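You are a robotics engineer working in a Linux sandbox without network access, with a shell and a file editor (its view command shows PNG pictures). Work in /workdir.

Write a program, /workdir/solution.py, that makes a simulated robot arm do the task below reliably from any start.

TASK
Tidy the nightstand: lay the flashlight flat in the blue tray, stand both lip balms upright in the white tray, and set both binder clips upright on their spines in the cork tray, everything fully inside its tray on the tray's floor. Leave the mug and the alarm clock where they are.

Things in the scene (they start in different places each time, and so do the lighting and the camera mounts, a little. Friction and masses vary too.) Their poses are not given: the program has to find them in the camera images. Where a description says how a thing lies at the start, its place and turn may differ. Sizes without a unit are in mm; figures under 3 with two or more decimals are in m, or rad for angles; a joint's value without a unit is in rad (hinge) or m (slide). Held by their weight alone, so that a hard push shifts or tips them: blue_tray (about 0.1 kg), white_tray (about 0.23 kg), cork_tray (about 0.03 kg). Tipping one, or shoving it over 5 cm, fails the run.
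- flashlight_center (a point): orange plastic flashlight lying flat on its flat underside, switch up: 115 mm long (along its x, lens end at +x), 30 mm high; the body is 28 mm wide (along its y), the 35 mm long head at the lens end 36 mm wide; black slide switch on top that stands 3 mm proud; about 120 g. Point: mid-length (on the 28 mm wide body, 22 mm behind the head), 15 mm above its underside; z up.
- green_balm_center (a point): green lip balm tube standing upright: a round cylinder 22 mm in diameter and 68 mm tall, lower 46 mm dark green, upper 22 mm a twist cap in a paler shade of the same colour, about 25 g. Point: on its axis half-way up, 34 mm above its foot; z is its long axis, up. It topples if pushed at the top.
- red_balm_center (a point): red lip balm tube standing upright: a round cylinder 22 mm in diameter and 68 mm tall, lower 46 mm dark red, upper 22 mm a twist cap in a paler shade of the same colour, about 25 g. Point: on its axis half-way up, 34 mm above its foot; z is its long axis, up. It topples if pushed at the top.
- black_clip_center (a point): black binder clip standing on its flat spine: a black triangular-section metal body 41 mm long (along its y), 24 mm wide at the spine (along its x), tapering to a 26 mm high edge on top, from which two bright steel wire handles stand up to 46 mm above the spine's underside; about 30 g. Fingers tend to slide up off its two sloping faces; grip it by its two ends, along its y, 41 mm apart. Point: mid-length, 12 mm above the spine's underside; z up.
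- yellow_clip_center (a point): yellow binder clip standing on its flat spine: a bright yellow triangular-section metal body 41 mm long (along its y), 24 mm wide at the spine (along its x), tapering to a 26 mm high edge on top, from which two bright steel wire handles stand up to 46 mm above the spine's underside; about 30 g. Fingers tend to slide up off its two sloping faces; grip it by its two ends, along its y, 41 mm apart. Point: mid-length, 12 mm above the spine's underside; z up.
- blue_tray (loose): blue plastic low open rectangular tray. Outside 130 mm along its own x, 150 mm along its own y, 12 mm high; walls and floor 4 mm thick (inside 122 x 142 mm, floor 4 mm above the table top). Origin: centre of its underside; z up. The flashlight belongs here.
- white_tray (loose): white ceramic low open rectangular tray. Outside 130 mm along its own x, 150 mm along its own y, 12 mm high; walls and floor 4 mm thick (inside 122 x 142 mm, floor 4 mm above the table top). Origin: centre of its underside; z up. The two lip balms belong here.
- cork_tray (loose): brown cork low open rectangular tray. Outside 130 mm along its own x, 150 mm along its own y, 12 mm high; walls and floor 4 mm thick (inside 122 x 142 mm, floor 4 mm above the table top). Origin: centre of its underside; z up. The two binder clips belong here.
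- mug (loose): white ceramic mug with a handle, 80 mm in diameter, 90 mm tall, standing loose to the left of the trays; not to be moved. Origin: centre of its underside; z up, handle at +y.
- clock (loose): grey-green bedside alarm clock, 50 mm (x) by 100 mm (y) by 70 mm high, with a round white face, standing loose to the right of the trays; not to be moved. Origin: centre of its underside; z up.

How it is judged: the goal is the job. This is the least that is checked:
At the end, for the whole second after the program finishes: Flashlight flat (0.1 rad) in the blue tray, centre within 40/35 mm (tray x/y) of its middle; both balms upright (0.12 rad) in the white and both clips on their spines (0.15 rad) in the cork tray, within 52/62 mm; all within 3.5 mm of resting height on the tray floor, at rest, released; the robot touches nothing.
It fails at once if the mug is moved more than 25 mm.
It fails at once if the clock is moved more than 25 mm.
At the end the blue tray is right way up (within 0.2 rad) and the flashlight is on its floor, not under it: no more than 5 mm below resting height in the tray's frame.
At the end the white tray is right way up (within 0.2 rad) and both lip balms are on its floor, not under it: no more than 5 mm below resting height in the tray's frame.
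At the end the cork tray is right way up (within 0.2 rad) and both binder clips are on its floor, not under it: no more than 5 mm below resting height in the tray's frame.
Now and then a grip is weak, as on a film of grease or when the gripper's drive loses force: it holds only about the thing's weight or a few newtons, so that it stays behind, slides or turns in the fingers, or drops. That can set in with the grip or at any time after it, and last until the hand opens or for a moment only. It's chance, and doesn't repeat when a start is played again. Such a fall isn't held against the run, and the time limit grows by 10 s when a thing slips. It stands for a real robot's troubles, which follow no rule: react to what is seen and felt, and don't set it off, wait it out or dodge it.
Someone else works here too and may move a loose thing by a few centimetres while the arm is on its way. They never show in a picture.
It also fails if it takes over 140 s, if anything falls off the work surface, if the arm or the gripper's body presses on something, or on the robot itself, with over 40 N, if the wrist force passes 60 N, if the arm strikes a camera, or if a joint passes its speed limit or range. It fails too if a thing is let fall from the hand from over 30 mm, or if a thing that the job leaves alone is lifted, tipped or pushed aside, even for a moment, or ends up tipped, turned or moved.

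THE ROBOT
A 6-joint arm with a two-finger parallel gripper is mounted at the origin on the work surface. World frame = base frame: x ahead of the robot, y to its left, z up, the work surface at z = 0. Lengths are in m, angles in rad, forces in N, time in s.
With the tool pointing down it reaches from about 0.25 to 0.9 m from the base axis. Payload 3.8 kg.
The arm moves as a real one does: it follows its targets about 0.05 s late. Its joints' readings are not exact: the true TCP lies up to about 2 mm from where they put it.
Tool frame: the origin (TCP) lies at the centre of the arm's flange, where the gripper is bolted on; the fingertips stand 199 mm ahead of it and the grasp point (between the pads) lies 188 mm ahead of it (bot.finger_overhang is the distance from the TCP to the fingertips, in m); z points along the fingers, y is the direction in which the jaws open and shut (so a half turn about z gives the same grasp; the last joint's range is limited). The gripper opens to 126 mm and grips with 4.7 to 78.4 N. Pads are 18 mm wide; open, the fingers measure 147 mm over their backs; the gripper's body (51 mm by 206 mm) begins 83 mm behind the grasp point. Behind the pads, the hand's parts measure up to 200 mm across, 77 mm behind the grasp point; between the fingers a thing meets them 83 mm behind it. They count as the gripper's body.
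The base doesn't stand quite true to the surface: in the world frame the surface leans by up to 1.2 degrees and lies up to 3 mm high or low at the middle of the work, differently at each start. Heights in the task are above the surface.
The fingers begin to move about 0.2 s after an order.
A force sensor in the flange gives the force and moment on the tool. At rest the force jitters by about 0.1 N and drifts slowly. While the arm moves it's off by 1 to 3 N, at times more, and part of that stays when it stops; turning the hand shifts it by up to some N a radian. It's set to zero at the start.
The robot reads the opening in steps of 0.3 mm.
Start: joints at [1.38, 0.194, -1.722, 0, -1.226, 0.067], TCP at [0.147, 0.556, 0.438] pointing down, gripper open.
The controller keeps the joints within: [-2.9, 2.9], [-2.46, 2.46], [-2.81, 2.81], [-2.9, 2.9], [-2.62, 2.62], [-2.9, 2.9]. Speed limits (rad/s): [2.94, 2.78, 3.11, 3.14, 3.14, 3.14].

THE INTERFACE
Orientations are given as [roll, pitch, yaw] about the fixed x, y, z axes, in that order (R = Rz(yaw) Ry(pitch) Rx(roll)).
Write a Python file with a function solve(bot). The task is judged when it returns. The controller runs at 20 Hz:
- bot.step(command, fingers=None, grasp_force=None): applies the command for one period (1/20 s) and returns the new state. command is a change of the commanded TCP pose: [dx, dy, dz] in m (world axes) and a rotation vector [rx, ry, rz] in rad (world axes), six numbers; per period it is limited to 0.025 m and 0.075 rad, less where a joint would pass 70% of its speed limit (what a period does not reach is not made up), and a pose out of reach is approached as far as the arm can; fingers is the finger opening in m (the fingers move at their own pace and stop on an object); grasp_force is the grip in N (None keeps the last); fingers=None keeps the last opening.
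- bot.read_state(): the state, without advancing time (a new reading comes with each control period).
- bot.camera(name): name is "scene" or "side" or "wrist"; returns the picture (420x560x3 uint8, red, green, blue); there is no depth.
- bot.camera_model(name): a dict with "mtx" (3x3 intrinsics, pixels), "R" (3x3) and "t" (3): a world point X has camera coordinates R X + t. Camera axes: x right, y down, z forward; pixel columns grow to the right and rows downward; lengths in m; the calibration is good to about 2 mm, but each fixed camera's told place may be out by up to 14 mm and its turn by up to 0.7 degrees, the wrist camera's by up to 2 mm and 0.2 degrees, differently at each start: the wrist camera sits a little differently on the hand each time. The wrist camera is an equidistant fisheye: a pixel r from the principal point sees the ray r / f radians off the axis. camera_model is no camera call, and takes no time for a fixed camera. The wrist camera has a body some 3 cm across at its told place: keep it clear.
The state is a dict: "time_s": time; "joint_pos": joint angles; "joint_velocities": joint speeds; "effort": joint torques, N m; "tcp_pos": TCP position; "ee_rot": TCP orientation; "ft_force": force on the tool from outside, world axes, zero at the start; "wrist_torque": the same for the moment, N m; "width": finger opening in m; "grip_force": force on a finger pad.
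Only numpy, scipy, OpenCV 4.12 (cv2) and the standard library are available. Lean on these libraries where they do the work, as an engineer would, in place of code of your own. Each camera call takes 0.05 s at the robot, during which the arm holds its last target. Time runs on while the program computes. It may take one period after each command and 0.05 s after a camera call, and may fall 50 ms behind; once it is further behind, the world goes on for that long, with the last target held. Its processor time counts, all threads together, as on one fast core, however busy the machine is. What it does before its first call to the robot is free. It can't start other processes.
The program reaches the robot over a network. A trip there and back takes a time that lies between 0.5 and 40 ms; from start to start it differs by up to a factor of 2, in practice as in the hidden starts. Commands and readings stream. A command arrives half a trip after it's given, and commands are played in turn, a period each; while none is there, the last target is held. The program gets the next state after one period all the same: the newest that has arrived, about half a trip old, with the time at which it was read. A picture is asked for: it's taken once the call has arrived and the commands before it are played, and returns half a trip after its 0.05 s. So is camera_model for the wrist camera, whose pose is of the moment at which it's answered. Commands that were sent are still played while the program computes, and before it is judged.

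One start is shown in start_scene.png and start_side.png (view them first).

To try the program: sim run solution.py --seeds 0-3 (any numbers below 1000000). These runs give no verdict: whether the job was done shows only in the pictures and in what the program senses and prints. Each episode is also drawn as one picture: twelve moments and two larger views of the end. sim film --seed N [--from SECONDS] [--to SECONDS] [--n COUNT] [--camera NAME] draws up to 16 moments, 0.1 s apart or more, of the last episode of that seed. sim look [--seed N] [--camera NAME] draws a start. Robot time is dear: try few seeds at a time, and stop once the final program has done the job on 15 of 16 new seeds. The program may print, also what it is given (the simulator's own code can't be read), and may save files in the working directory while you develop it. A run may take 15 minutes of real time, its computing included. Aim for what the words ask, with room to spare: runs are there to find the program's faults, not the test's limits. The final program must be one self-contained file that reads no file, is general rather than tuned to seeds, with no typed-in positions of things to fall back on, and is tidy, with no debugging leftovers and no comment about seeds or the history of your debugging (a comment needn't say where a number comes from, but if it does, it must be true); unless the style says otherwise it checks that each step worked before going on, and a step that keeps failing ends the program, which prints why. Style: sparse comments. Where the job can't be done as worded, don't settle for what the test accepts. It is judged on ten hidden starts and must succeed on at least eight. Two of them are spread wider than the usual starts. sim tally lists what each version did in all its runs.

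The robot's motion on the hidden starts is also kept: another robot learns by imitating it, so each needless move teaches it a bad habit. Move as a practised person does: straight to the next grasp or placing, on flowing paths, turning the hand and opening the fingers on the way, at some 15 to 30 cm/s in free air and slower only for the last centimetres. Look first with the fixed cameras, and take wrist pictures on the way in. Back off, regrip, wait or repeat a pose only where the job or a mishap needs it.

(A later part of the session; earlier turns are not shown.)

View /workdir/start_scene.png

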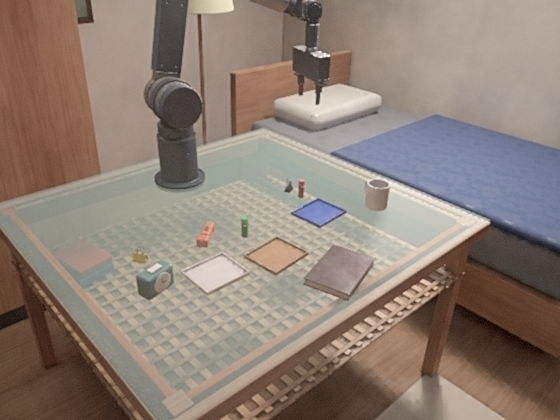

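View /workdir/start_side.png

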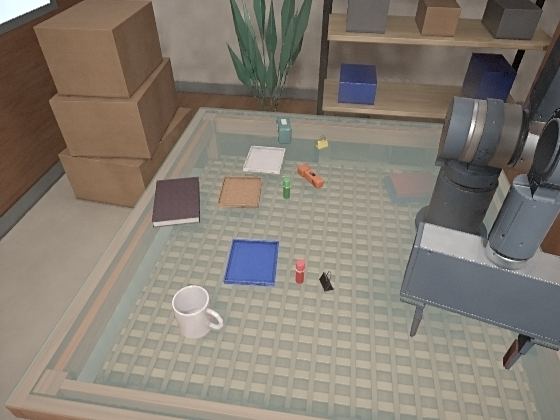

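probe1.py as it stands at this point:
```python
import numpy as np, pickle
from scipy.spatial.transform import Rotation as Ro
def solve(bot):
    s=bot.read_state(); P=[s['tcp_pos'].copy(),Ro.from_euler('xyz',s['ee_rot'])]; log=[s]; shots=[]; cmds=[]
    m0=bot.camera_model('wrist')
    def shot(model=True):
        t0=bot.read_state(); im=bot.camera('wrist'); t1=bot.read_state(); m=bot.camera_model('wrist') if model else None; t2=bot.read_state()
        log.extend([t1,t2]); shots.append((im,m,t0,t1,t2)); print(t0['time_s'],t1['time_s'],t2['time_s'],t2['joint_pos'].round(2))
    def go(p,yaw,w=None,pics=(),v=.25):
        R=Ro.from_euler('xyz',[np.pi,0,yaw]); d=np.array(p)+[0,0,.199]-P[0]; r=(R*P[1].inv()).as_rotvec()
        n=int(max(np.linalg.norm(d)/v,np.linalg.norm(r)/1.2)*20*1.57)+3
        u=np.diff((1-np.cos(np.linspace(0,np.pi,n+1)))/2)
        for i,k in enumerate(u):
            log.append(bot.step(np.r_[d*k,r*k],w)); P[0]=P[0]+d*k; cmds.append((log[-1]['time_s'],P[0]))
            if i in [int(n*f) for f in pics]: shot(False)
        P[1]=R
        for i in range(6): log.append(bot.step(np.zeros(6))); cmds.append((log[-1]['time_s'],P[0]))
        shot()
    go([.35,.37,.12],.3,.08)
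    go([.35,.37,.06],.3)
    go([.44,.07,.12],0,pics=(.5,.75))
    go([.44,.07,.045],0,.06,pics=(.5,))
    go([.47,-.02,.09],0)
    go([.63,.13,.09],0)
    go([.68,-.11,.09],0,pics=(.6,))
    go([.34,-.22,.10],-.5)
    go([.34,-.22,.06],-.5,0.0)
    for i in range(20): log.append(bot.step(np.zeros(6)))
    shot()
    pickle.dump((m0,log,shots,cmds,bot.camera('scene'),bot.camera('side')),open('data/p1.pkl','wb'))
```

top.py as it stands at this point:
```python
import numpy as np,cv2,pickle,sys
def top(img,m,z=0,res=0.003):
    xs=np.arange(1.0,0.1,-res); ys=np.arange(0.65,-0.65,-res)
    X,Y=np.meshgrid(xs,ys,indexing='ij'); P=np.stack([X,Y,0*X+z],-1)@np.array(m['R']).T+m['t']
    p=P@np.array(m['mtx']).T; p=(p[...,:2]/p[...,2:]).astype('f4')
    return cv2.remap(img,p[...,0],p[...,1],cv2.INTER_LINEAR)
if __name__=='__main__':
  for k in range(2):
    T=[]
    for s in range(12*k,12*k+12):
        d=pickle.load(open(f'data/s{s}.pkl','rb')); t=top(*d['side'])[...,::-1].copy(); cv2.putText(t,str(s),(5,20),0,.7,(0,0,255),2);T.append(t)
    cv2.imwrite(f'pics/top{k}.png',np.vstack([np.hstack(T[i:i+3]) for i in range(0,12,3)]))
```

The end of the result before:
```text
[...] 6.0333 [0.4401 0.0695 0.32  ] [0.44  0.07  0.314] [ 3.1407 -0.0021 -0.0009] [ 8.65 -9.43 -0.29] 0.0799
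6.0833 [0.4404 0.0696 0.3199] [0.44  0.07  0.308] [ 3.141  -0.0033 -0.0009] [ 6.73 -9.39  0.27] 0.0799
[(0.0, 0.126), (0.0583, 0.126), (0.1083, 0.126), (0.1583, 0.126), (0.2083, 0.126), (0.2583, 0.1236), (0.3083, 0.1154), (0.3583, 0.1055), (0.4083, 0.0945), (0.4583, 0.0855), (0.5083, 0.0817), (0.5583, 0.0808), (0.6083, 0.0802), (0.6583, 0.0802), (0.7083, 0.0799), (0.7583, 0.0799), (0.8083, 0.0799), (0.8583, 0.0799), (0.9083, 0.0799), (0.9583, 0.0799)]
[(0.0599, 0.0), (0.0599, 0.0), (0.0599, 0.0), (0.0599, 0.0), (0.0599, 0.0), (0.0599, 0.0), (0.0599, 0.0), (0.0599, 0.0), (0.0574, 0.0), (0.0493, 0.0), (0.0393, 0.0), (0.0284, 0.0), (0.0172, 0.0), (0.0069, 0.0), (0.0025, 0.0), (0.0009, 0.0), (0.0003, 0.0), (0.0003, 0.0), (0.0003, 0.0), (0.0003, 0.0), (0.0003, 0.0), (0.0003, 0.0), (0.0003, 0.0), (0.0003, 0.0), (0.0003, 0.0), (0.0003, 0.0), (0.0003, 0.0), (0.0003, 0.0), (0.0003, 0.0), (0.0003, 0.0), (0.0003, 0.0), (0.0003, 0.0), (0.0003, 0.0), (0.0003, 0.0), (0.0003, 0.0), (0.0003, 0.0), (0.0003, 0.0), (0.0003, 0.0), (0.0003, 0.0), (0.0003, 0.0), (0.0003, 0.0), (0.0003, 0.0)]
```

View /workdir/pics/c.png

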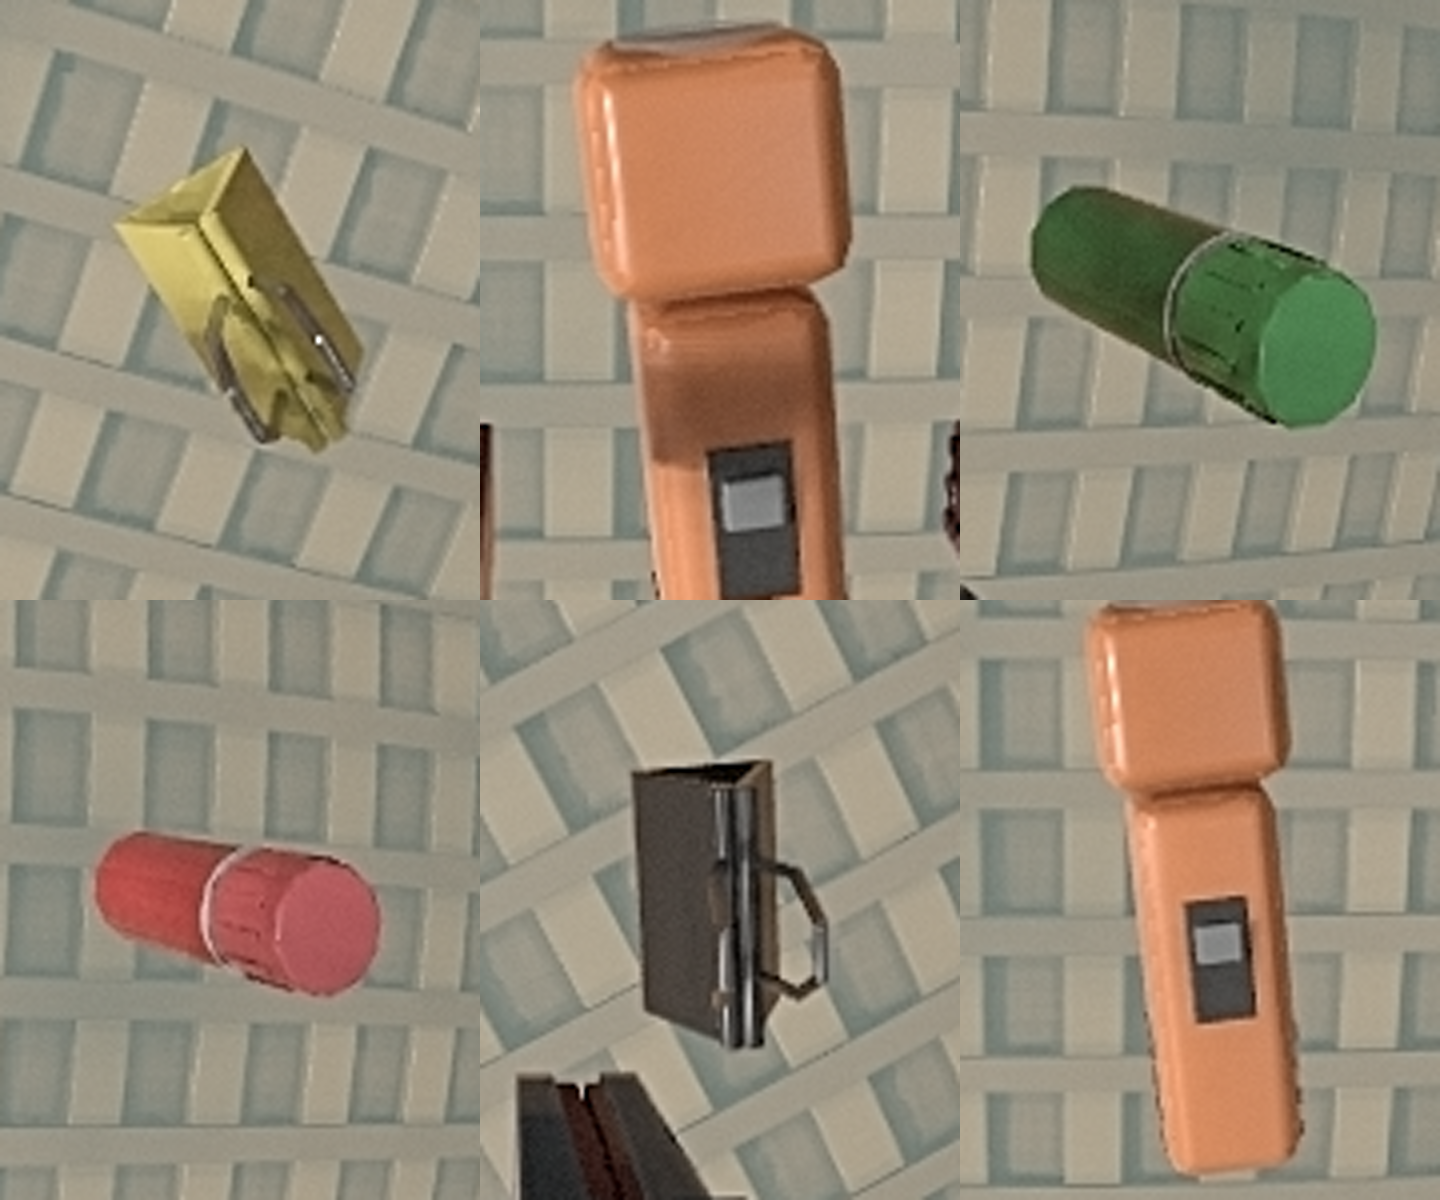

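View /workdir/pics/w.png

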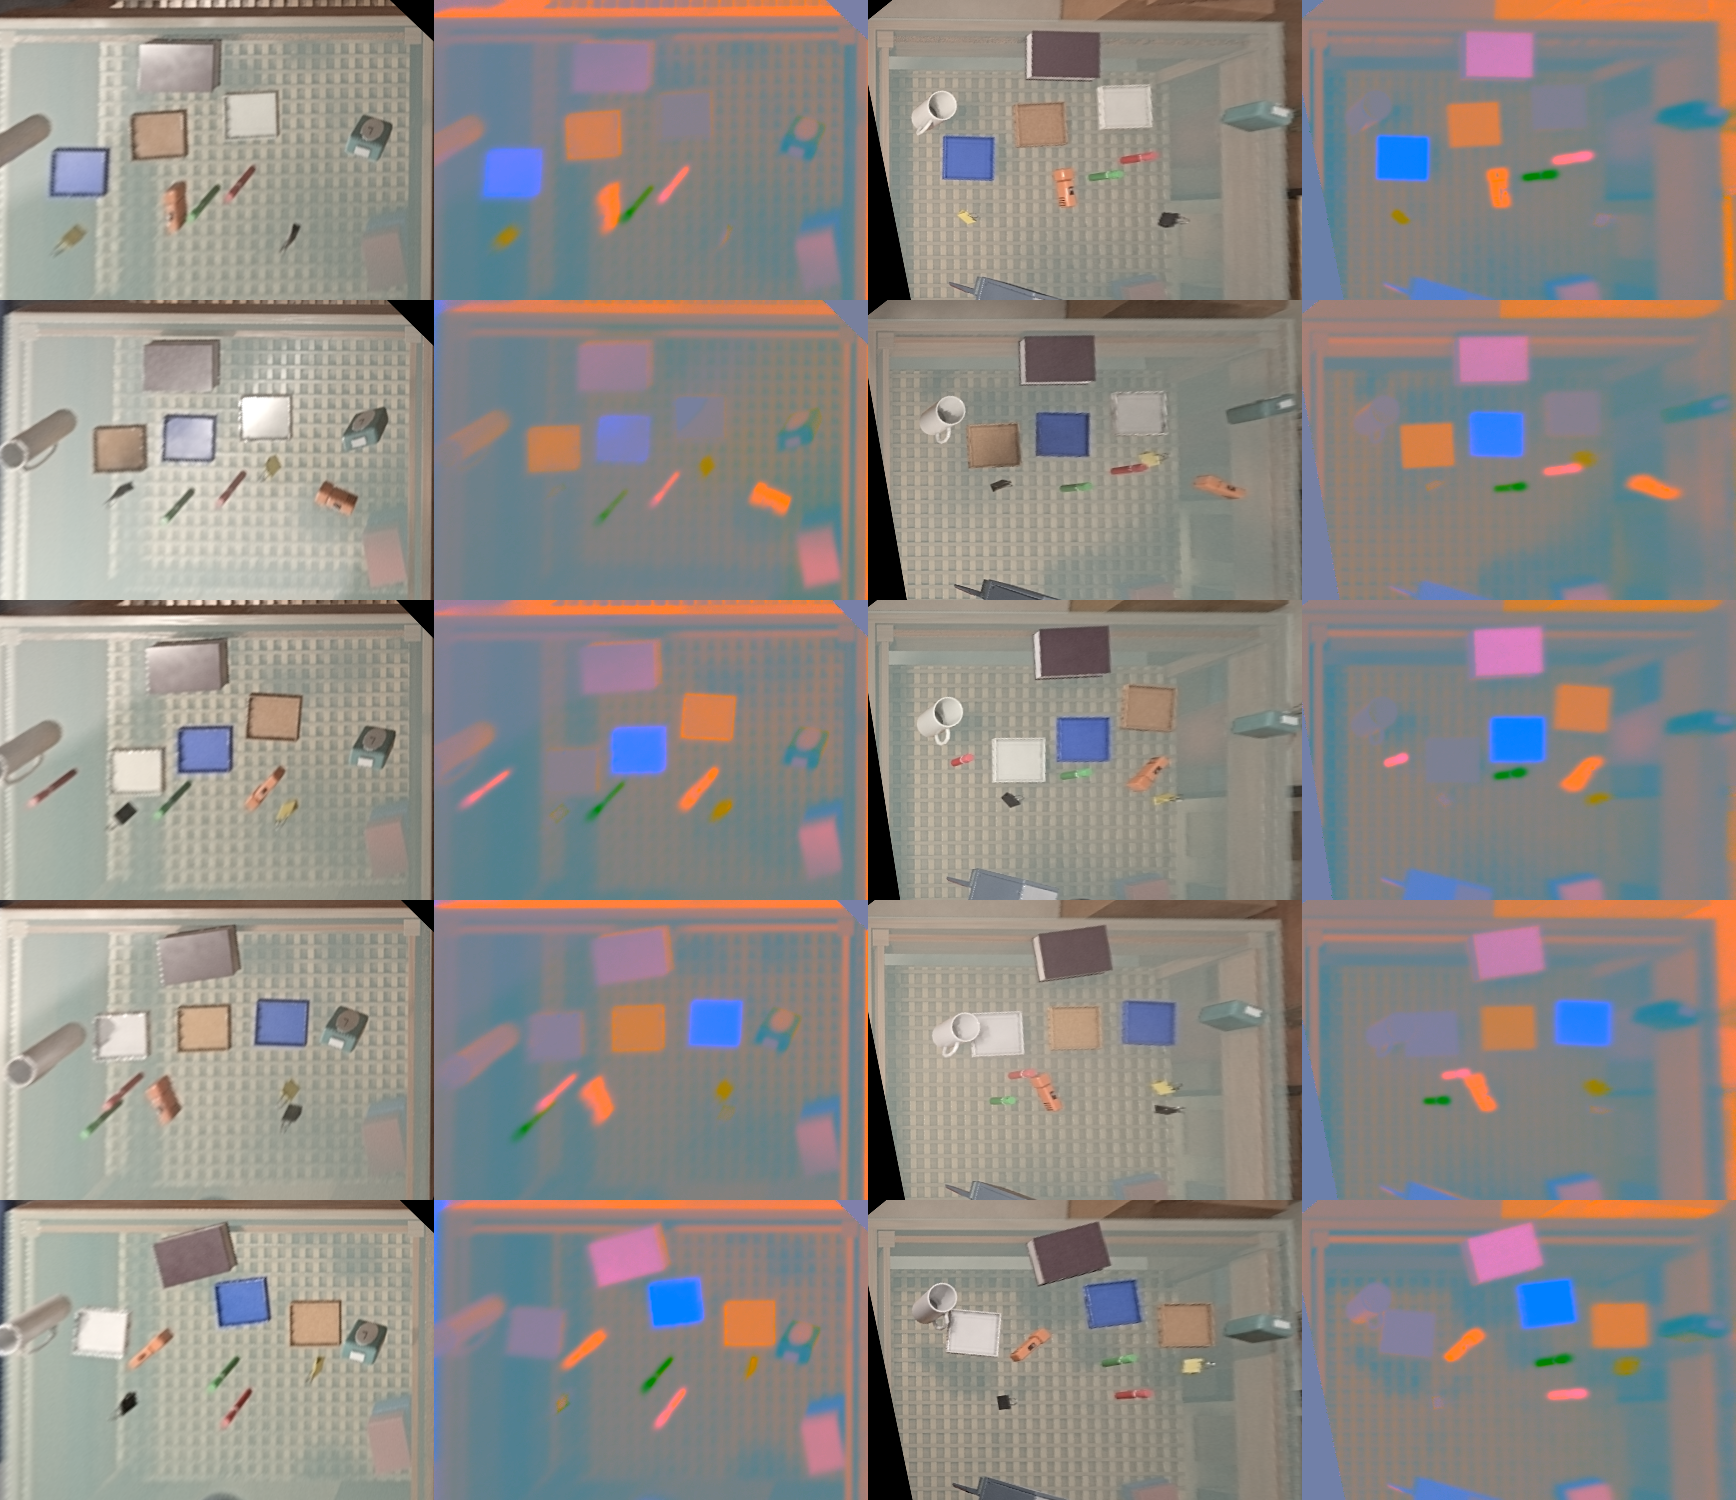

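```bash
cd /workdir; python3 - <<'E'
s=open('probe1.py').read()
s=s.replace("def go(p,yaw,w=None,pics=(),v=.25):","def go(p,yaw,w=None,pics=(),v=.25,rp=(0,0)):").replace("[np.pi,0,yaw]","[np.pi+rp[0],rp[1],yaw]")
a=s.index("    go([.35,.37,.12]"); b=s.index("    pickle.dump")
s=s[:a]+"""    go([.35,.35,.16],.3,.08,rp=(.7,0))
    go([.55,.25,.16],1.0,.03,rp=(0,.7))
    go([.40,.45,.12],0,.06,rp=(0,0))
"""+s[b:].replace('p1.pkl','p2.pkl')
open('probe2.py','w').write(s)
E
sim run probe2.py --seeds 1; cat > kin.py <<'E'
import pickle,numpy as np,cv2
from scipy.spatial.transform import Rotation as Ro
from itertools import product
np.set_printoptions(precision=5,suppress=True,linewidth=200)
L=pickle.load(open('data/p1.pkl','rb'))[1]+pickle.load(open('data/p2.pkl','rb'))[1]
Q=np.array([s['joint_pos'] for s in L]);P=np.array([s['tcp_pos'] for s in L]);R=Ro.from_euler('xyz',[s['ee_rot'] for s in L])
E=np.eye(3)
for a4,a6 in product((0,2),(0,2)):
 for sg in product((1,-1),repeat=5):
  ax=[E[2]]+[E[k]*s for k,s in zip((1,1,a4,1,a6),sg)]
  C=[Ro.identity(len(Q))]
  for i in range(6): C.append(C[-1]*Ro.from_rotvec(Q[:,i:i+1]*ax[i]))
  T=C[-1].inv()*R; e=(T*T.mean().inv()).magnitude().max()
  if e<.02:
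    print(np.array(ax),e,T.mean().as_matrix())
    A=np.concatenate([c.as_matrix() for c in C[1:]],2).reshape(-1,18)
    x=np.linalg.lstsq(A,P.ravel(),rcond=1e-6)[0]; print(x.reshape(6,3),abs(A@x-P.ravel()).max())
for f in ('p1','p2'):
  m0,log,shots,cmds,a,b=pickle.load(open(f'data/{f}.pkl','rb'))
  for im,m,t0,t1,t2 in shots[:3]:
    if m: Rt=Ro.from_euler('xyz',t2['ee_rot']).as_matrix(); Rc=np.array(m['R']); print(Rt.T@(-Rc.T@m['t']-t2['tcp_pos']),Ro.from_matrix(Rt.T@Rc.T).as_rotvec())
cv2.imwrite('pics/c.png',np.hstack([cv2.resize(a[0:220,200:400],None,fx=4,fy=4),cv2.resize(b[100:320,130:380],None,fx=4,fy=4)])[...,::-1])
E
python3 kin.py
```

View /workdir/pics/c.png

```text
seed 1: ran (8.18 s)
  peaks (forces smoothed over 0.04 s; joint_speed as a share of its limit): {'wrist_N': 1.11, 'joint_speed': 0.36}
  printed:
    2.3083 2.3833 2.4 [ 0.64  0.07 -2.03  0.83 -0.96 -0.12]
    4.55 4.625 4.6417 [ 0.56  0.52 -1.56 -0.28 -1.71 -0.39]
    6.6417 6.7167 6.7333 [ 0.91  0.36 -1.76 -0.   -1.02  0.91]
seed 1 drawn, picture: /workdir/pics/film_26_1.png
1 run
[[ 0.  0.  1.]
 [ 0.  1.  0.]
 [-0. -1. -0.]
 [ 0.  0.  1.]
 [-0. -1. -0.]
 [ 0.  0.  1.]] 1.1825717844104076e-15 [[-1. -0.  0.]
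 [ 0. -1. -0.]
 [ 0. -0.  1.]]
[[-0.       0.00513  0.30958]
 [-0.       0.00513  0.45983]
 [ 0.       0.00513  0.25784]
 [-0.      -0.02701  0.25785]
 [ 0.      -0.02701  0.07433]
 [ 0.       0.       0.07433]] 7.216449660063518e-16
[ 0.07365 -0.02151  0.0193 ] [-0.1979  -0.19958  1.56179]
[ 0.07365 -0.02151  0.0193 ] [-0.19792 -0.19957  1.56178]
[ 0.07365 -0.02151  0.01931] [-0.19793 -0.19957  1.56178]
[ 0.07365 -0.02151  0.01931] [-0.19792 -0.19958  1.56178]
[ 0.07365 -0.02151  0.01931] [-0.19793 -0.19956  1.56178]
```

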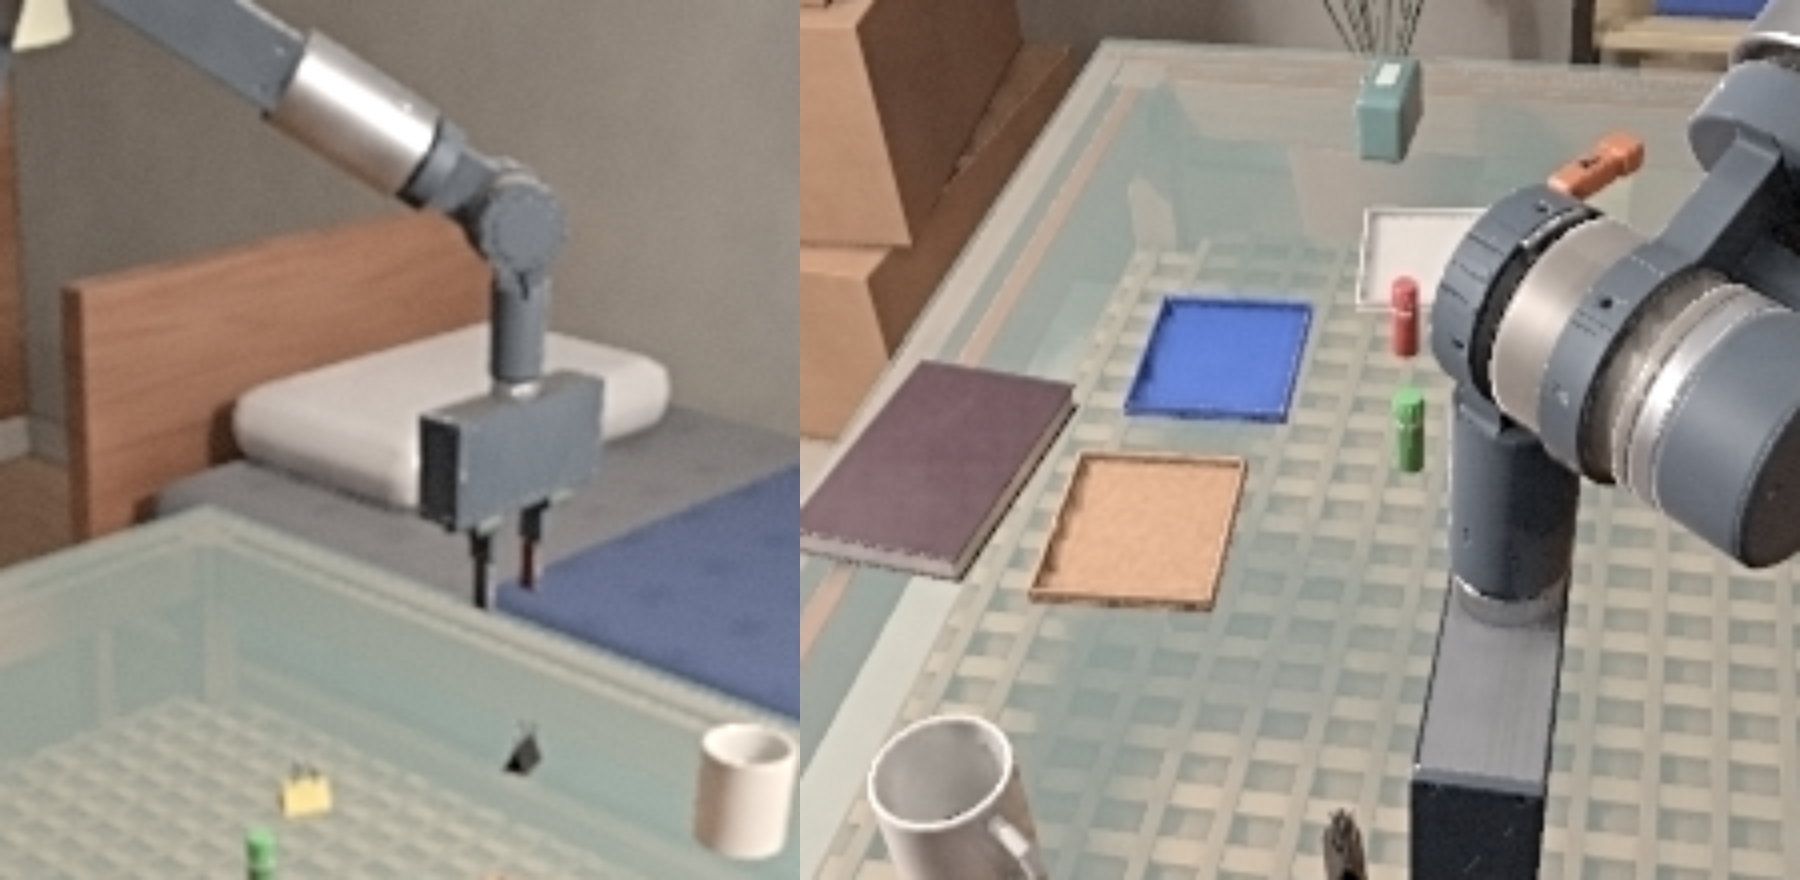

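```bash
cd /workdir; cat > vision.py <<'E'
"""Tidy the nightstand: flashlight, lip balms and binder clips into their trays.

The fixed cameras give the layout. Wrist pictures taken on the move refine it by
fitting each body's outline, and every set-down ends on the force sensor.
"""
from itertools import permutations, product

import cv2
import numpy as np

cv2.setNumThreads(1)

PERIOD = 0.05
GRASP_DEPTH = 0.188
TIP = 0.011
TRAY_FLOOR = 0.004
TRAY_INSIDE = np.array([0.061, 0.071])
WORK_MIDDLE = np.array([0.55, 0.0])
WORK_HALF = np.array([0.38, 0.66])
UP = np.array([0.0, 0.0, 1.0])
CORNERS = np.array(list(product((-1.0, 1.0), repeat=3)))


class JobFailed(Exception):
    pass


# ---------------------------------------------------------------- geometry

def turn(axis, angle):
    angle = np.asarray(angle, float)
    i, j = (axis + 1) % 3, (axis + 2) % 3
    rot = np.zeros(angle.shape + (3, 3))
    rot[..., axis, axis] = 1
    rot[..., i, i] = rot[..., j, j] = np.cos(angle)
    rot[..., j, i] = np.sin(angle)
    rot[..., i, j] = -np.sin(angle)
    return rot


def frame(rot, pos):
    pose = np.eye(4)
    pose[:3, :3], pose[:3, 3] = rot, pos
    return pose


def apply(pose, points):
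    return np.asarray(points) @ pose[:3, :3].T + pose[:3, 3]


def norm(vectors):
    return np.sqrt(np.einsum("...i,...i", vectors, vectors))


def smoothstep(u):
    u = np.clip(u, 0, 1)
    return u * u * (3 - 2 * u)


def box(half, centre=(0, 0, 0), bevel=0.0):
    cuts = bevel * (1 - np.eye(3)) if bevel else np.zeros((1, 3))
    return np.vstack([CORNERS * (half - cut) for cut in cuts]) + centre


def cylinder(radius, half_height):
    return np.array([(radius * np.cos(a), radius * np.sin(a), z)
                     for a in np.arange(16) * np.pi / 8 for z in (-half_height, half_height)])


def hand_boxes(opening):
    """(half size, centre) of the hand's parts, in tool axes about the grasp point."""
    boxes = [((0.0255, 0.103, 0.0555), (0, 0, -0.1325))]
    for side in (-1, 1):
        boxes.append(((0.009, 0.0055, 0.028), (0, side * (opening / 2 + 0.0055), -0.017)))
        boxes.append(((0.012, 0.010, 0.02), (0, side * (opening / 2 + 0.010), -0.057)))
    return boxes


# ---------------------------------------------------------------- bodies

def cone(f, hue, spread, least):
    along = f[..., 0] * np.cos(hue) + f[..., 1] * np.sin(hue)
    across = f[..., 1] * np.cos(hue) - f[..., 0] * np.sin(hue)
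    return np.minimum(along - least, along * np.tan(spread) - abs(across)) / 0.05


def off_glass(f):
    return (0.5 * f[..., 0] + 0.87 * f[..., 1] - 0.035) / 0.025


# Features are log(R/G), log(B/G) and log brightness, each relative to the glass top.
COLOURS = {
    "orange": lambda f: cone(f, -0.48, 0.3, 0.27),
    "red": lambda f: cone(f, 0.1, 0.3, 0.25),
    "green": lambda f: cone(f, -2.45, 0.45, 0.15),
    "yellow": lambda f: cone(f, -1.42, 0.38, 0.18),
    "black": lambda f: np.minimum((-0.4 - f[..., 2]) / 0.15, (0.3 - norm(f[..., :2])) / 0.05),
    "blue": lambda f: cone(f, 1.9, 0.5, 0.17),
    "cork": lambda f: cone(f, -0.45, 0.45, 0.14),
    "white": lambda f: np.minimum(off_glass(f), (0.2 - norm(f[..., :2])) / 0.04),
    "teal": lambda f: np.minimum((-0.09 - f[..., 0]) / 0.04, cone(f, 2.8, 0.55, 0.08)),
}


class Body:
    """A rigid body made of convex parts, with its origin at its centre."""

    rests = [np.eye(3)]
    yaws = [0.0]
    cell = 0.004

    def __init__(self, name, colour, parts, extra=()):
        self.name, self.colour, self.parts = name, colour, parts
        self.solids = [*parts, *extra]
        self.hull = np.vstack(self.solids)
        self.radius = norm(self.hull).max()
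        self.cloud = self.fill()
        self.pose = None
        self.sightings = []

    def fill(self):
        lines = []
        for solid in self.solids:
            i, j = np.triu_indices(len(solid), 1)
            along_axis = (abs(solid[i] - solid[j]) > 1e-6).sum(1) == 1
            lines.append(np.linspace(solid[i[along_axis]], solid[j[along_axis]], 20).reshape(-1, 3))
        points = np.vstack([self.hull, *lines])
        return points[np.unique(np.round(points / 0.009), axis=0, return_index=True)[1]]

    @property
    def pos(self):
        return self.pose[:3, 3]

    def height(self, rot):
        return -(self.hull @ rot[2]).min()

    def match(self, features):
        return np.clip(COLOURS[self.colour](features), -1, 1).astype(np.float32)

    def orient(self, view, pose):
        """Choose among the poses that share one outline."""
        return pose


class Tray(Body):
    yaws = np.arange(-9, 9) * np.pi / 18
    cell = 0.005

    def __init__(self, colour):
        super().__init__(colour + " tray", colour, [box((0.065, 0.075, 0.006))])

    def margin(self, points):
        return (TRAY_INSIDE - abs(apply(np.linalg.inv(self.pose), points)[..., :2])).min()


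class Thing(Body):
    cell = 0.002

    def __init__(self, name, colour, tray, parts, extra=()):
        super().__init__(name, colour, parts, extra)
        self.tray = tray
        self.disturbed = False
        self.lost = False
        self.tries = 0

    @property
    def lean(self):
        return np.arccos(np.clip(self.pose[2, 2], -1, 1))


class Flashlight(Thing):
    rests = [np.eye(3), turn(1, np.pi / 2), turn(1, -np.pi / 2)]
    yaws = np.arange(24) * np.pi / 12
    cell = 0.003
    force = 30.0

    def __init__(self, tray):
        super().__init__("flashlight", "orange", tray,
                         [box((0.04, 0.014, 0.015), (-0.0175, 0, 0), 0.003),
                          box((0.0175, 0.018, 0.015), (0.04, 0, 0), 0.003)])


class Balm(Thing):
    rests = [np.eye(3), turn(1, np.pi / 2)]
    yaws = np.arange(12) * np.pi / 12
    force = 18.0

    def __init__(self, colour, tray):
        super().__init__(colour + " balm", colour, tray, [cylinder(0.011, 0.034)])


class Clip(Thing):
    rests = [np.eye(3), turn(1, 1.8), turn(1, -1.8)]
    yaws = np.arange(12) * np.pi / 12
    force = 18.0

    def __init__(self, colour, tray):
        wedge = np.array([(sx * x, sy * 0.0205, z) for sx in (-1, 1) for sy in (-1, 1)
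                          for x, z in ((0.012, -0.012), (0.002, 0.014))])
        super().__init__(colour + " clip", colour, tray, [wedge],
                         [box((0.006, 0.011, 0.01), (0, 0, 0.024))])


# ---------------------------------------------------------------- vision

LOG_LEVELS = np.log(np.arange(256, dtype=np.float32) + 8)
TO_FEATURES = np.array([[1, -1, 0], [0, -1, 1], [1 / 3, 1 / 3, 1 / 3]], np.float32)


def grid(centre, half, cell, z):
    nx, ny = np.ceil(np.broadcast_to(half, 2) / cell).astype(int)
    points = np.full((2 * nx + 1, 2 * ny + 1, 3), z, np.float32)
    points[..., 0] = centre[0] + cell * np.arange(-nx, nx + 1)[:, None]
    points[..., 1] = centre[1] + cell * np.arange(-ny, ny + 1)
    return points


def draw_hull(image, points, value):
    hull = cv2.convexHull(np.round(points * 16).astype(np.int32))
    cv2.fillConvexPoly(image, hull, value, shift=4)


class View:
    def __init__(self, image, mtx, camera_pose, fisheye):
        self.mtx, self.fisheye = np.asarray(mtx), fisheye
        self.eye = camera_pose[:3, 3]
        self.to_camera = np.linalg.inv(camera_pose)
        self.clear = np.ones(image.shape[:2], np.uint8)
        levels = cv2.LUT(cv2.GaussianBlur(image, (3, 3), 0.7), LOG_LEVELS)
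        self.features = cv2.transform(levels, TO_FEATURES)
        self.glass = np.zeros(3, np.float32)

    def balance(self):
        features, clear = self.sample(self.project(grid(WORK_MIDDLE, 0.8 * WORK_HALF, 0.013, 0)))
        features = features[clear]
        if len(features) > 30:
            # The glass is the greenest large surface.
            tint = off_glass(features)
            self.glass = np.median(features[tint < np.quantile(tint, 0.25) + 1.2], axis=0)

    def rays(self, points):
        local = apply(self.to_camera, points)
        return local[..., :2] / np.maximum(local[..., 2:], 0.005)

    def project(self, points):
        rays = self.rays(points)
        if self.fisheye:
            r = norm(rays)[..., None] + 1e-9
            rays = rays * (np.arctan(r) / r)
        return rays * self.mtx[0, 0] + self.mtx[:2, 2]

    def sample(self, pixels):
        pixels = pixels.astype(np.float32)
        features = cv2.remap(self.features, pixels, None, cv2.INTER_LINEAR,
                             borderMode=cv2.BORDER_REPLICATE)
        return features - self.glass, cv2.remap(self.clear, pixels, None, cv2.INTER_NEAREST) > 0

    def rim(self, points):
        return cv2.convexHull(self.rays(points).astype(np.float32), returnPoints=False)[:, 0]

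    def hide(self, points, margin):
        rim = points[self.rim(points)]
        edge = np.linspace(rim, np.roll(rim, -1, 0), 12, axis=1).reshape(-1, 3)
        polygon = np.round(self.project(edge)).astype(np.int32)
        cv2.fillPoly(self.clear, [polygon], 0)
        cv2.polylines(self.clear, [polygon], True, 0, 2 * margin)


def search(view, body, centre, reach, rots, support):
    """Slide the body's silhouettes over the picture; return (score, pose), best first."""
    z = support + body.height(np.eye(3))
    origin = np.array([centre[0], centre[1], z])
    shadows = []
    for rot in rots:
        pose = frame(rot, (centre[0], centre[1], support + body.height(rot)))
        rays = [apply(pose, part) - view.eye for part in body.parts]
        shadows.append([(view.eye + r * (z - view.eye[2]) / r[:, 2:] - origin)[:, :2] / body.cell
                        for r in rays])
    pad = np.ceil(abs(np.vstack(sum(shadows, []))).max(0)).astype(int) + 3
    span = int(reach / body.cell)
    features, clear = view.sample(view.project(grid(centre, (pad + span - 0.5) * body.cell, body.cell, z)))
    evidence = (body.match(features) + 0.6) / np.float32(1.6) * clear
    found = []
    for rot, shadow in zip(rots, shadows):
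        inside = np.zeros(2 * pad + 1, np.float32)
        for part in shadow:
            draw_hull(inside, (part + pad)[:, ::-1], 1)
        ring = cv2.dilate(inside, np.ones((5, 5))) - inside
        scores = cv2.matchTemplate(evidence, inside / inside.sum() - ring / ring.sum(), cv2.TM_CCORR)
        _, best, _, (j, i) = cv2.minMaxLoc(scores)
        xy = origin[:2] + (np.array([i, j]) - span) * body.cell
        found.append((best / 1.25, frame(rot, (*xy, support + body.height(rot)))))
    return sorted(found, key=lambda entry: -entry[0])


def likely_spot(views, body, allowed=None):
    """Where on the table the views agree on a patch of the body's colour and size."""
    cell = 0.006
    points = grid(WORK_MIDDLE, WORK_HALF, cell, body.height(np.eye(3)))
    size = int(np.sqrt(np.ptp(body.hull[:, :2], axis=0).prod()) * 0.85 / cell) | 1
    slack = cv2.getStructuringElement(cv2.MORPH_ELLIPSE, (11, 11))
    total = 0
    for view in views:
        features, clear = view.sample(view.project(points))
        evidence = np.maximum(body.match(features), 0) * clear
        peak = cv2.blur(evidence, (size, size)) - cv2.blur(evidence, (2 * size + 7, 2 * size + 7))
        total = total + np.sqrt(np.maximum(cv2.dilate(peak, slack), 0)) + 0.3 * peak
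    if allowed:
        total = total * allowed(points)
    return points.reshape(-1, 3)[np.argmax(total), :2].astype(float)


def outline(view, body, pose, count=64):
    """Points on the silhouette, in body axes, and their outward normals in the picture."""
    parts = [apply(pose, part) for part in body.parts]
    rims = [view.rim(part) for part in parts]
    points, ahead = [], []
    for k, rim in enumerate(rims):
        loop = body.parts[k][np.append(rim, rim[0])]
        arc = np.append(0, np.cumsum(norm(np.diff(view.rays(apply(pose, loop)), axis=0))))
        at = np.interp((np.arange(count) + 0.5) / count * arc[-1], arc, np.arange(len(loop)))
        edge = np.diff(loop, axis=0)[at.astype(int)]
        spots = loop[at.astype(int)] + edge * (at % 1)[:, None]
        keep = np.ones(count, bool)
        for other in set(range(len(parts))) - {k}:
            polygon = view.rays(parts[other][rims[other]]).astype(np.float32)
            keep &= [cv2.pointPolygonTest(polygon, tuple(ray), True) < -0.008
                     for ray in view.rays(apply(pose, spots))]
        points.append(spots[keep])
        ahead.append((spots + 0.01 * edge)[keep])
    points = np.vstack(points)
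    tangent = view.project(apply(pose, np.vstack(ahead))) - view.project(apply(pose, points))
    return points, tangent[:, ::-1] * (1, -1) / norm(tangent)[:, None]


class Sighting:
    """Edges found in one view along the normals of a body's expected outline."""

    def __init__(self, view, body, pose, reach):
        points, normals = outline(view, body, pose)
        pixels = view.project(apply(pose, points))
        steps = np.arange(-reach - 4, reach + 5)
        features, clear = view.sample(pixels[:, None] + steps[:, None] * normals[:, None])
        inward = np.array([[1, 1, 1, 1, 0, -1, -1, -1, -1]], np.float32) / 8
        change = cv2.filter2D(body.match(features), -1, inward)[:, 4:-4]
        colours = np.exp(0.7 * features @ np.linalg.inv(TO_FEATURES).T)
        slope = norm(np.gradient(colours, axis=1))[:, 3:-3]
        strength = np.maximum(change - 0.1, 0) * np.sqrt(slope[:, 1:-1])
        best = np.argmax(strength * (1 - 0.3 * (steps[4:-4] / reach) ** 2), axis=1)
        rows = np.arange(len(best))
        a, b, c = (slope[rows, best + k] for k in range(3))
        offset = best - reach + np.clip((c - a) / np.maximum(2 * (2 * b - a - c), 1e-3), -0.8, 0.8)
        in_view = clear[:, reach:reach + 9].all(1)
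        found = in_view & (change[rows, best] > 0.25) & clear[rows, best] & clear[rows, best + 8]
        self.view, self.visible, self.expected = view, in_view.mean(), max(in_view.sum(), 16)
        self.points, self.normals = points[found], normals[found]
        self.pixels = (pixels + offset[:, None] * normals)[found]

    def errors(self, world_points):
        return ((self.view.project(world_points) - self.pixels) * self.normals).sum(-1)

    def agreement(self, pose, tolerance=2.0):
        return (abs(self.errors(apply(pose, self.points))) < tolerance).sum() / self.expected


def adjust(sightings, pose, prior, spread, scale=1.0):
    """Robust Gauss-Newton fit of a pose to edges; spread is the prior's (shift, turn) sigma."""
    pose = pose.copy()
    stiffness = np.diag(1 / np.square(spread))
    for _ in range(3):
        away = np.append(pose[:3, 3] - prior[:3, 3], cv2.Rodrigues(pose[:3, :3] @ prior[:3, :3].T)[0])
        hessian, gradient = stiffness.copy(), stiffness @ away
        for sighting in sightings:
            points = apply(pose, sighting.points)
            errors = sighting.errors(points + 1e-5 * np.eye(4, 3, -1)[:, None])
            shift = (errors[1:] - errors[0]).T / 1e-5
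            jacobian = np.hstack([shift, np.cross(points - pose[:3, 3], shift)])
            weights = 0.25 / scale ** 2 / (1 + (errors[0] / scale) ** 2)
            hessian += jacobian.T * weights @ jacobian
            gradient += jacobian.T @ (weights * errors[0])
        step = -np.linalg.solve(hessian, gradient)
        pose = frame(cv2.Rodrigues(step[3:])[0] @ pose[:3, :3], pose[:3, 3] + step[:3])
    return pose


def fit(view, body, prior, spread):
    pose = prior
    for reach, scale in ((10, 3.0), (5, 1.5), (3, 1.0)):
        sighting = Sighting(view, body, pose, reach)
        pose = adjust([sighting], pose, prior, spread, scale)
    return sighting.agreement(pose), pose, sighting
E
cat > t1.py <<'E'
from vision import *
import pickle,time,sys
np.set_printoptions(precision=3,suppress=True,linewidth=200)
def draw(im,v,b,pose,k=1,c=(255,0,255)):
    for p in v.project(apply(pose,outline(v,b,pose)[0])): cv2.circle(im,tuple(np.round((p+.5)*k-.5).astype(int).tolist()),0 if k<3 else 1,c,-1)
def bodies():
    tr=[Tray(c) for c in ('blue','white','cork')]
    return tr+[Flashlight(tr[0]),Balm('green',tr[1]),Balm('red',tr[1]),Clip('black',tr[2]),Clip('yellow',tr[2]),Body('mug','white',[cylinder(.04,.045)]),Body('clock','teal',[box((.025,.05,.035))])]
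if __name__=='__main__':
  out=[];S={}
  for s in range(24):
    d=pickle.load(open(f'data/s{s}.pkl','rb')); B=bodies(); B[-1].yaws=Clip.yaws; t=time.time()
    V=[View(d[n][0],d[n][1]['mtx'],np.linalg.inv(frame(d[n][1]['R'],d[n][1]['t'])),False) for n in('side','scene')]
    ims=[cv2.resize(d[n][0],None,fx=2,fy=2) for n in('side','scene')]
    for v in V: v.balance()
    row=[]
    for b in B:
        al=None
        if b.name=='mug': al=lambda p:p[...,1]>max(x.pos[1] for x in B[:3])+.1
        if b.name=='clock': al=lambda p:p[...,1]<min(x.pos[1] for x in B[:3])-.1
        if b.name=='flashlight': al=lambda p:abs(p[...,:2]-B[2].pos[:2]).max(-1)>.08
        c=likely_spot(V,b,al); r=[search(v,b,c,.05,list(turn(2,b.yaws)),0)[0] for v in V]; b.pose=r[0][1]
        for v,im,(sc,p) in zip(V,ims,r): draw(im,v,b,p,2)
        f=[np.median(v.sample(v.project(grid(p[:2,3],b.radius*.15,.003,p[2,3])))[0].reshape(-1,3),0) for v,(sc,p) in zip(V,r)]
        S.setdefault(b.name,[]).append([[sc,np.arctan2(x[1],x[0]),np.hypot(*x[:2]),x[2]] for x,(sc,p) in zip(f,r)])
        row.append('%4d%4d'%tuple(1000*(r[0][1]-r[1][1])[:2,3]))
    print(s,' |'.join(row),round(time.time()-t,2))
    out.append(np.hstack([ims[0][180:740,280:840],ims[1][200:760,180:880]]))
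  for n,v in S.items(): print(n,'\n',np.min(v,0).ravel(),'\n',np.max(v,0).ravel())
  pickle.dump(out,open('data/out.pkl','wb'))
E
OPENBLAS_NUM_THREADS=1 python3 t1.py
```

```text
0   40 -55 |  30 -39 |  20 -20 |  35 -30 |  34 -22 |  28  -7 |  32  -2 |  50 -56 | -40  40 |  24  16 0.36
1  -20  10 | -10   5 | -15  15 | -15  -3 | -10   1 | -12   9 |  -6   0 |  -6   0 | -12   8 | -12   0 0.29
2   30 -15 |  15  25 |  25  15 |  18  24 |  35  -7 |  36 -12 |  24   5 |  16  26 |  48 -44 |  16  36 0.28
3    5   0 |  30 -20 |  -5  10 | -12   8 | -10  -4 |  -2  12 | -12  22 | -14   8 |  36  -4 |   0  -8 0.26
4   25 -20 |  35 -10 |  20   0 |  33   0 |  36 -18 |  41  -6 |  34 -10 |  38 -26 |  32 -20 |  44   4 0.28
5    5   5 |   0  20 |  -5  30 |   6   3 |   8  14 |   6  12 |   0  38 |   8  13 |  20 -16 |   0  48 0.25
6   20 -30 |   5  -5 |  15   0 |   9   3 |   8  -4 |  16  -4 |  14  -4 |   2   2 |  24 -20 |  28 -20 0.23
7   25 -15 |  45 -40 |  15  -5 |  21  -6 |  28 -25 |  36 -44 |  28 -30 |  20  -4 |  39  39 |  44  -8 0.23
8  -35   0 | -40 -15 | -45  24 | -47  18 | -37 -17 | -38  -4 | -48   4 | -42  -4 | -32   0 |   0 -31 0.29
9   15  10 |  15  20 |   5  39 |  27  45 |  24  19 |  22   6 |  18  16 |  26   0 |  12   0 |  12  40 0.28
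10   -5  14 |   0 -10 |  -5   4 |   3  -3 |  10 -26 |  10 -19 |   0   8 |  -4   6 |   4 -15 |  16   0 0.24
11   35   5 |  25  10 |  30   9 |  30   6 |  30   8 |  26  12 |  46 -40 |  30   2 |  28  11 |  44 -12 0.35
12  -15  25 |  -5  -5 | -15  15 | -15   5 | -26  25 |  -6   2 | -20  21 | -32  40 | -16  24 |  12 -24 0.29
13  -10   4 | -10   0 | -20  10 | -15   9 | -10  -2 |  -8  -4 | -12  -2 | -16   0 |  -8  -4 |   0   0 0.33
14   30 -20 |  30 -20 |  25 -15 |  27 -15 |  34 -24 |  30 -16 |  30 -20 |  30 -16 |  36 -36 |  48 -27 0.32
15  -15   4 | -25  20 | -10   0 | -18  23 |  -2 -14 |  -4  -6 | -24  30 | -20  22 |  -4 -16 | -12  32 0.35
16    0 -25 |   0 -30 |   5 -35 |   9 -36 |   4 -28 |   8 -32 |   2 -27 |   8 -36 |   4 -28 |  12 -44 0.34
17   -5 -15 |  10 -30 |  -5 -15 | -18 -12 |   4 -18 | -12  -4 |  -4 -10 |   4 -22 |  12 -31 |   8  -8 0.31
18  -15  14 | -15   0 | -20   9 | -24  14 | -18   4 | -20  18 | -20  18 | -20  11 | -12  -7 | -24  36 0.33
19   40 -15 |  55 -40 |  40 -15 |  48 -20 |  41  -2 |  40  -4 |  42 -10 |  40  -6 |  40 -20 |  44  27 0.41
20    5   5 | -10  10 |   0   0 |  27 -42 |  -4   2 |   6 -14 |  12 -11 | -10   8 |   0  -4 |  32 -32 0.34
21    0  -5 |  -5  -5 | -10  10 |   6  -3 |   4  -6 |   8  -4 |   2   4 |   6  -8 |   4 -20 |   8   8 0.33
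22  -10  -9 |   5   5 |   0  -5 |  12 -12 |  42 -38 |  18  -9 |   6 -10 |  10 -10 |  15 -16 |  24   0 0.35
23   10 -15 |   5 -20 |   5 -15 |  12 -20 |  16 -22 |   4 -12 |   6  -8 |  20 -30 |  12 -23 |  36 -16 0.34
blue tray 
 [ 0.671  1.906  0.487 -0.363  0.     1.536  0.096 -0.297] 
 [ 0.954  2.046  0.645 -0.034  0.933  2.04   0.615  0.214]
white tray 
 [ 0.351  0.562  0.043 -0.489  0.41   0.584  0.039 -0.265] 
 [0.81  1.559 0.217 0.452 0.808 1.293 0.137 0.358]
cork tray 
 [ 0.612 -0.704  0.174 -0.116  0.487 -0.609  0.169 -0.179] 
 [ 0.89  -0.447  0.24   0.141  0.915 -0.374  0.245  0.13 ]
flashlight 
 [ 0.506 -0.467  0.313 -0.408  0.211 -0.511  0.304 -0.643] 
 [ 0.737 -0.287  0.443  0.129  0.762 -0.218  0.556 -0.008]
green balm 
 [ 0.488 -2.524  0.248 -0.381  0.065 -2.596  0.137 -0.806] 
 [ 0.839 -2.229  0.366  0.044  0.812 -1.972  0.319 -0.184]
red balm 
 [ 0.639  0.003  0.284 -0.407  0.113 -0.15   0.187 -0.897] 
 [ 0.896  0.152  0.517  0.091  0.827  0.088  0.512 -0.124]
black clip 
 [ 0.336 -2.897  0.024 -1.255  0.376 -2.894  0.011 -1.643] 
 [ 0.867  0.95   0.213 -0.397  0.852  1.735  0.184 -0.432]
yellow clip 
 [ 0.476 -1.395  0.23  -0.292  0.382 -1.338  0.208 -0.483] 
 [ 0.781 -1.254  0.408  0.311  0.739 -1.129  0.4    0.221]
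mug 
 [ 0.036 -0.473  0.009 -0.461  0.    -0.258  0.025 -0.376] 
 [0.788 2.064 0.17  0.349 0.66  2.81  0.209 0.182]
clock 
 [ 0.391  2.742  0.141 -0.346  0.146  1.129  0.025 -0.397] 
 [0.703 2.939 0.201 0.041 0.313 2.938 0.126 0.221]
```

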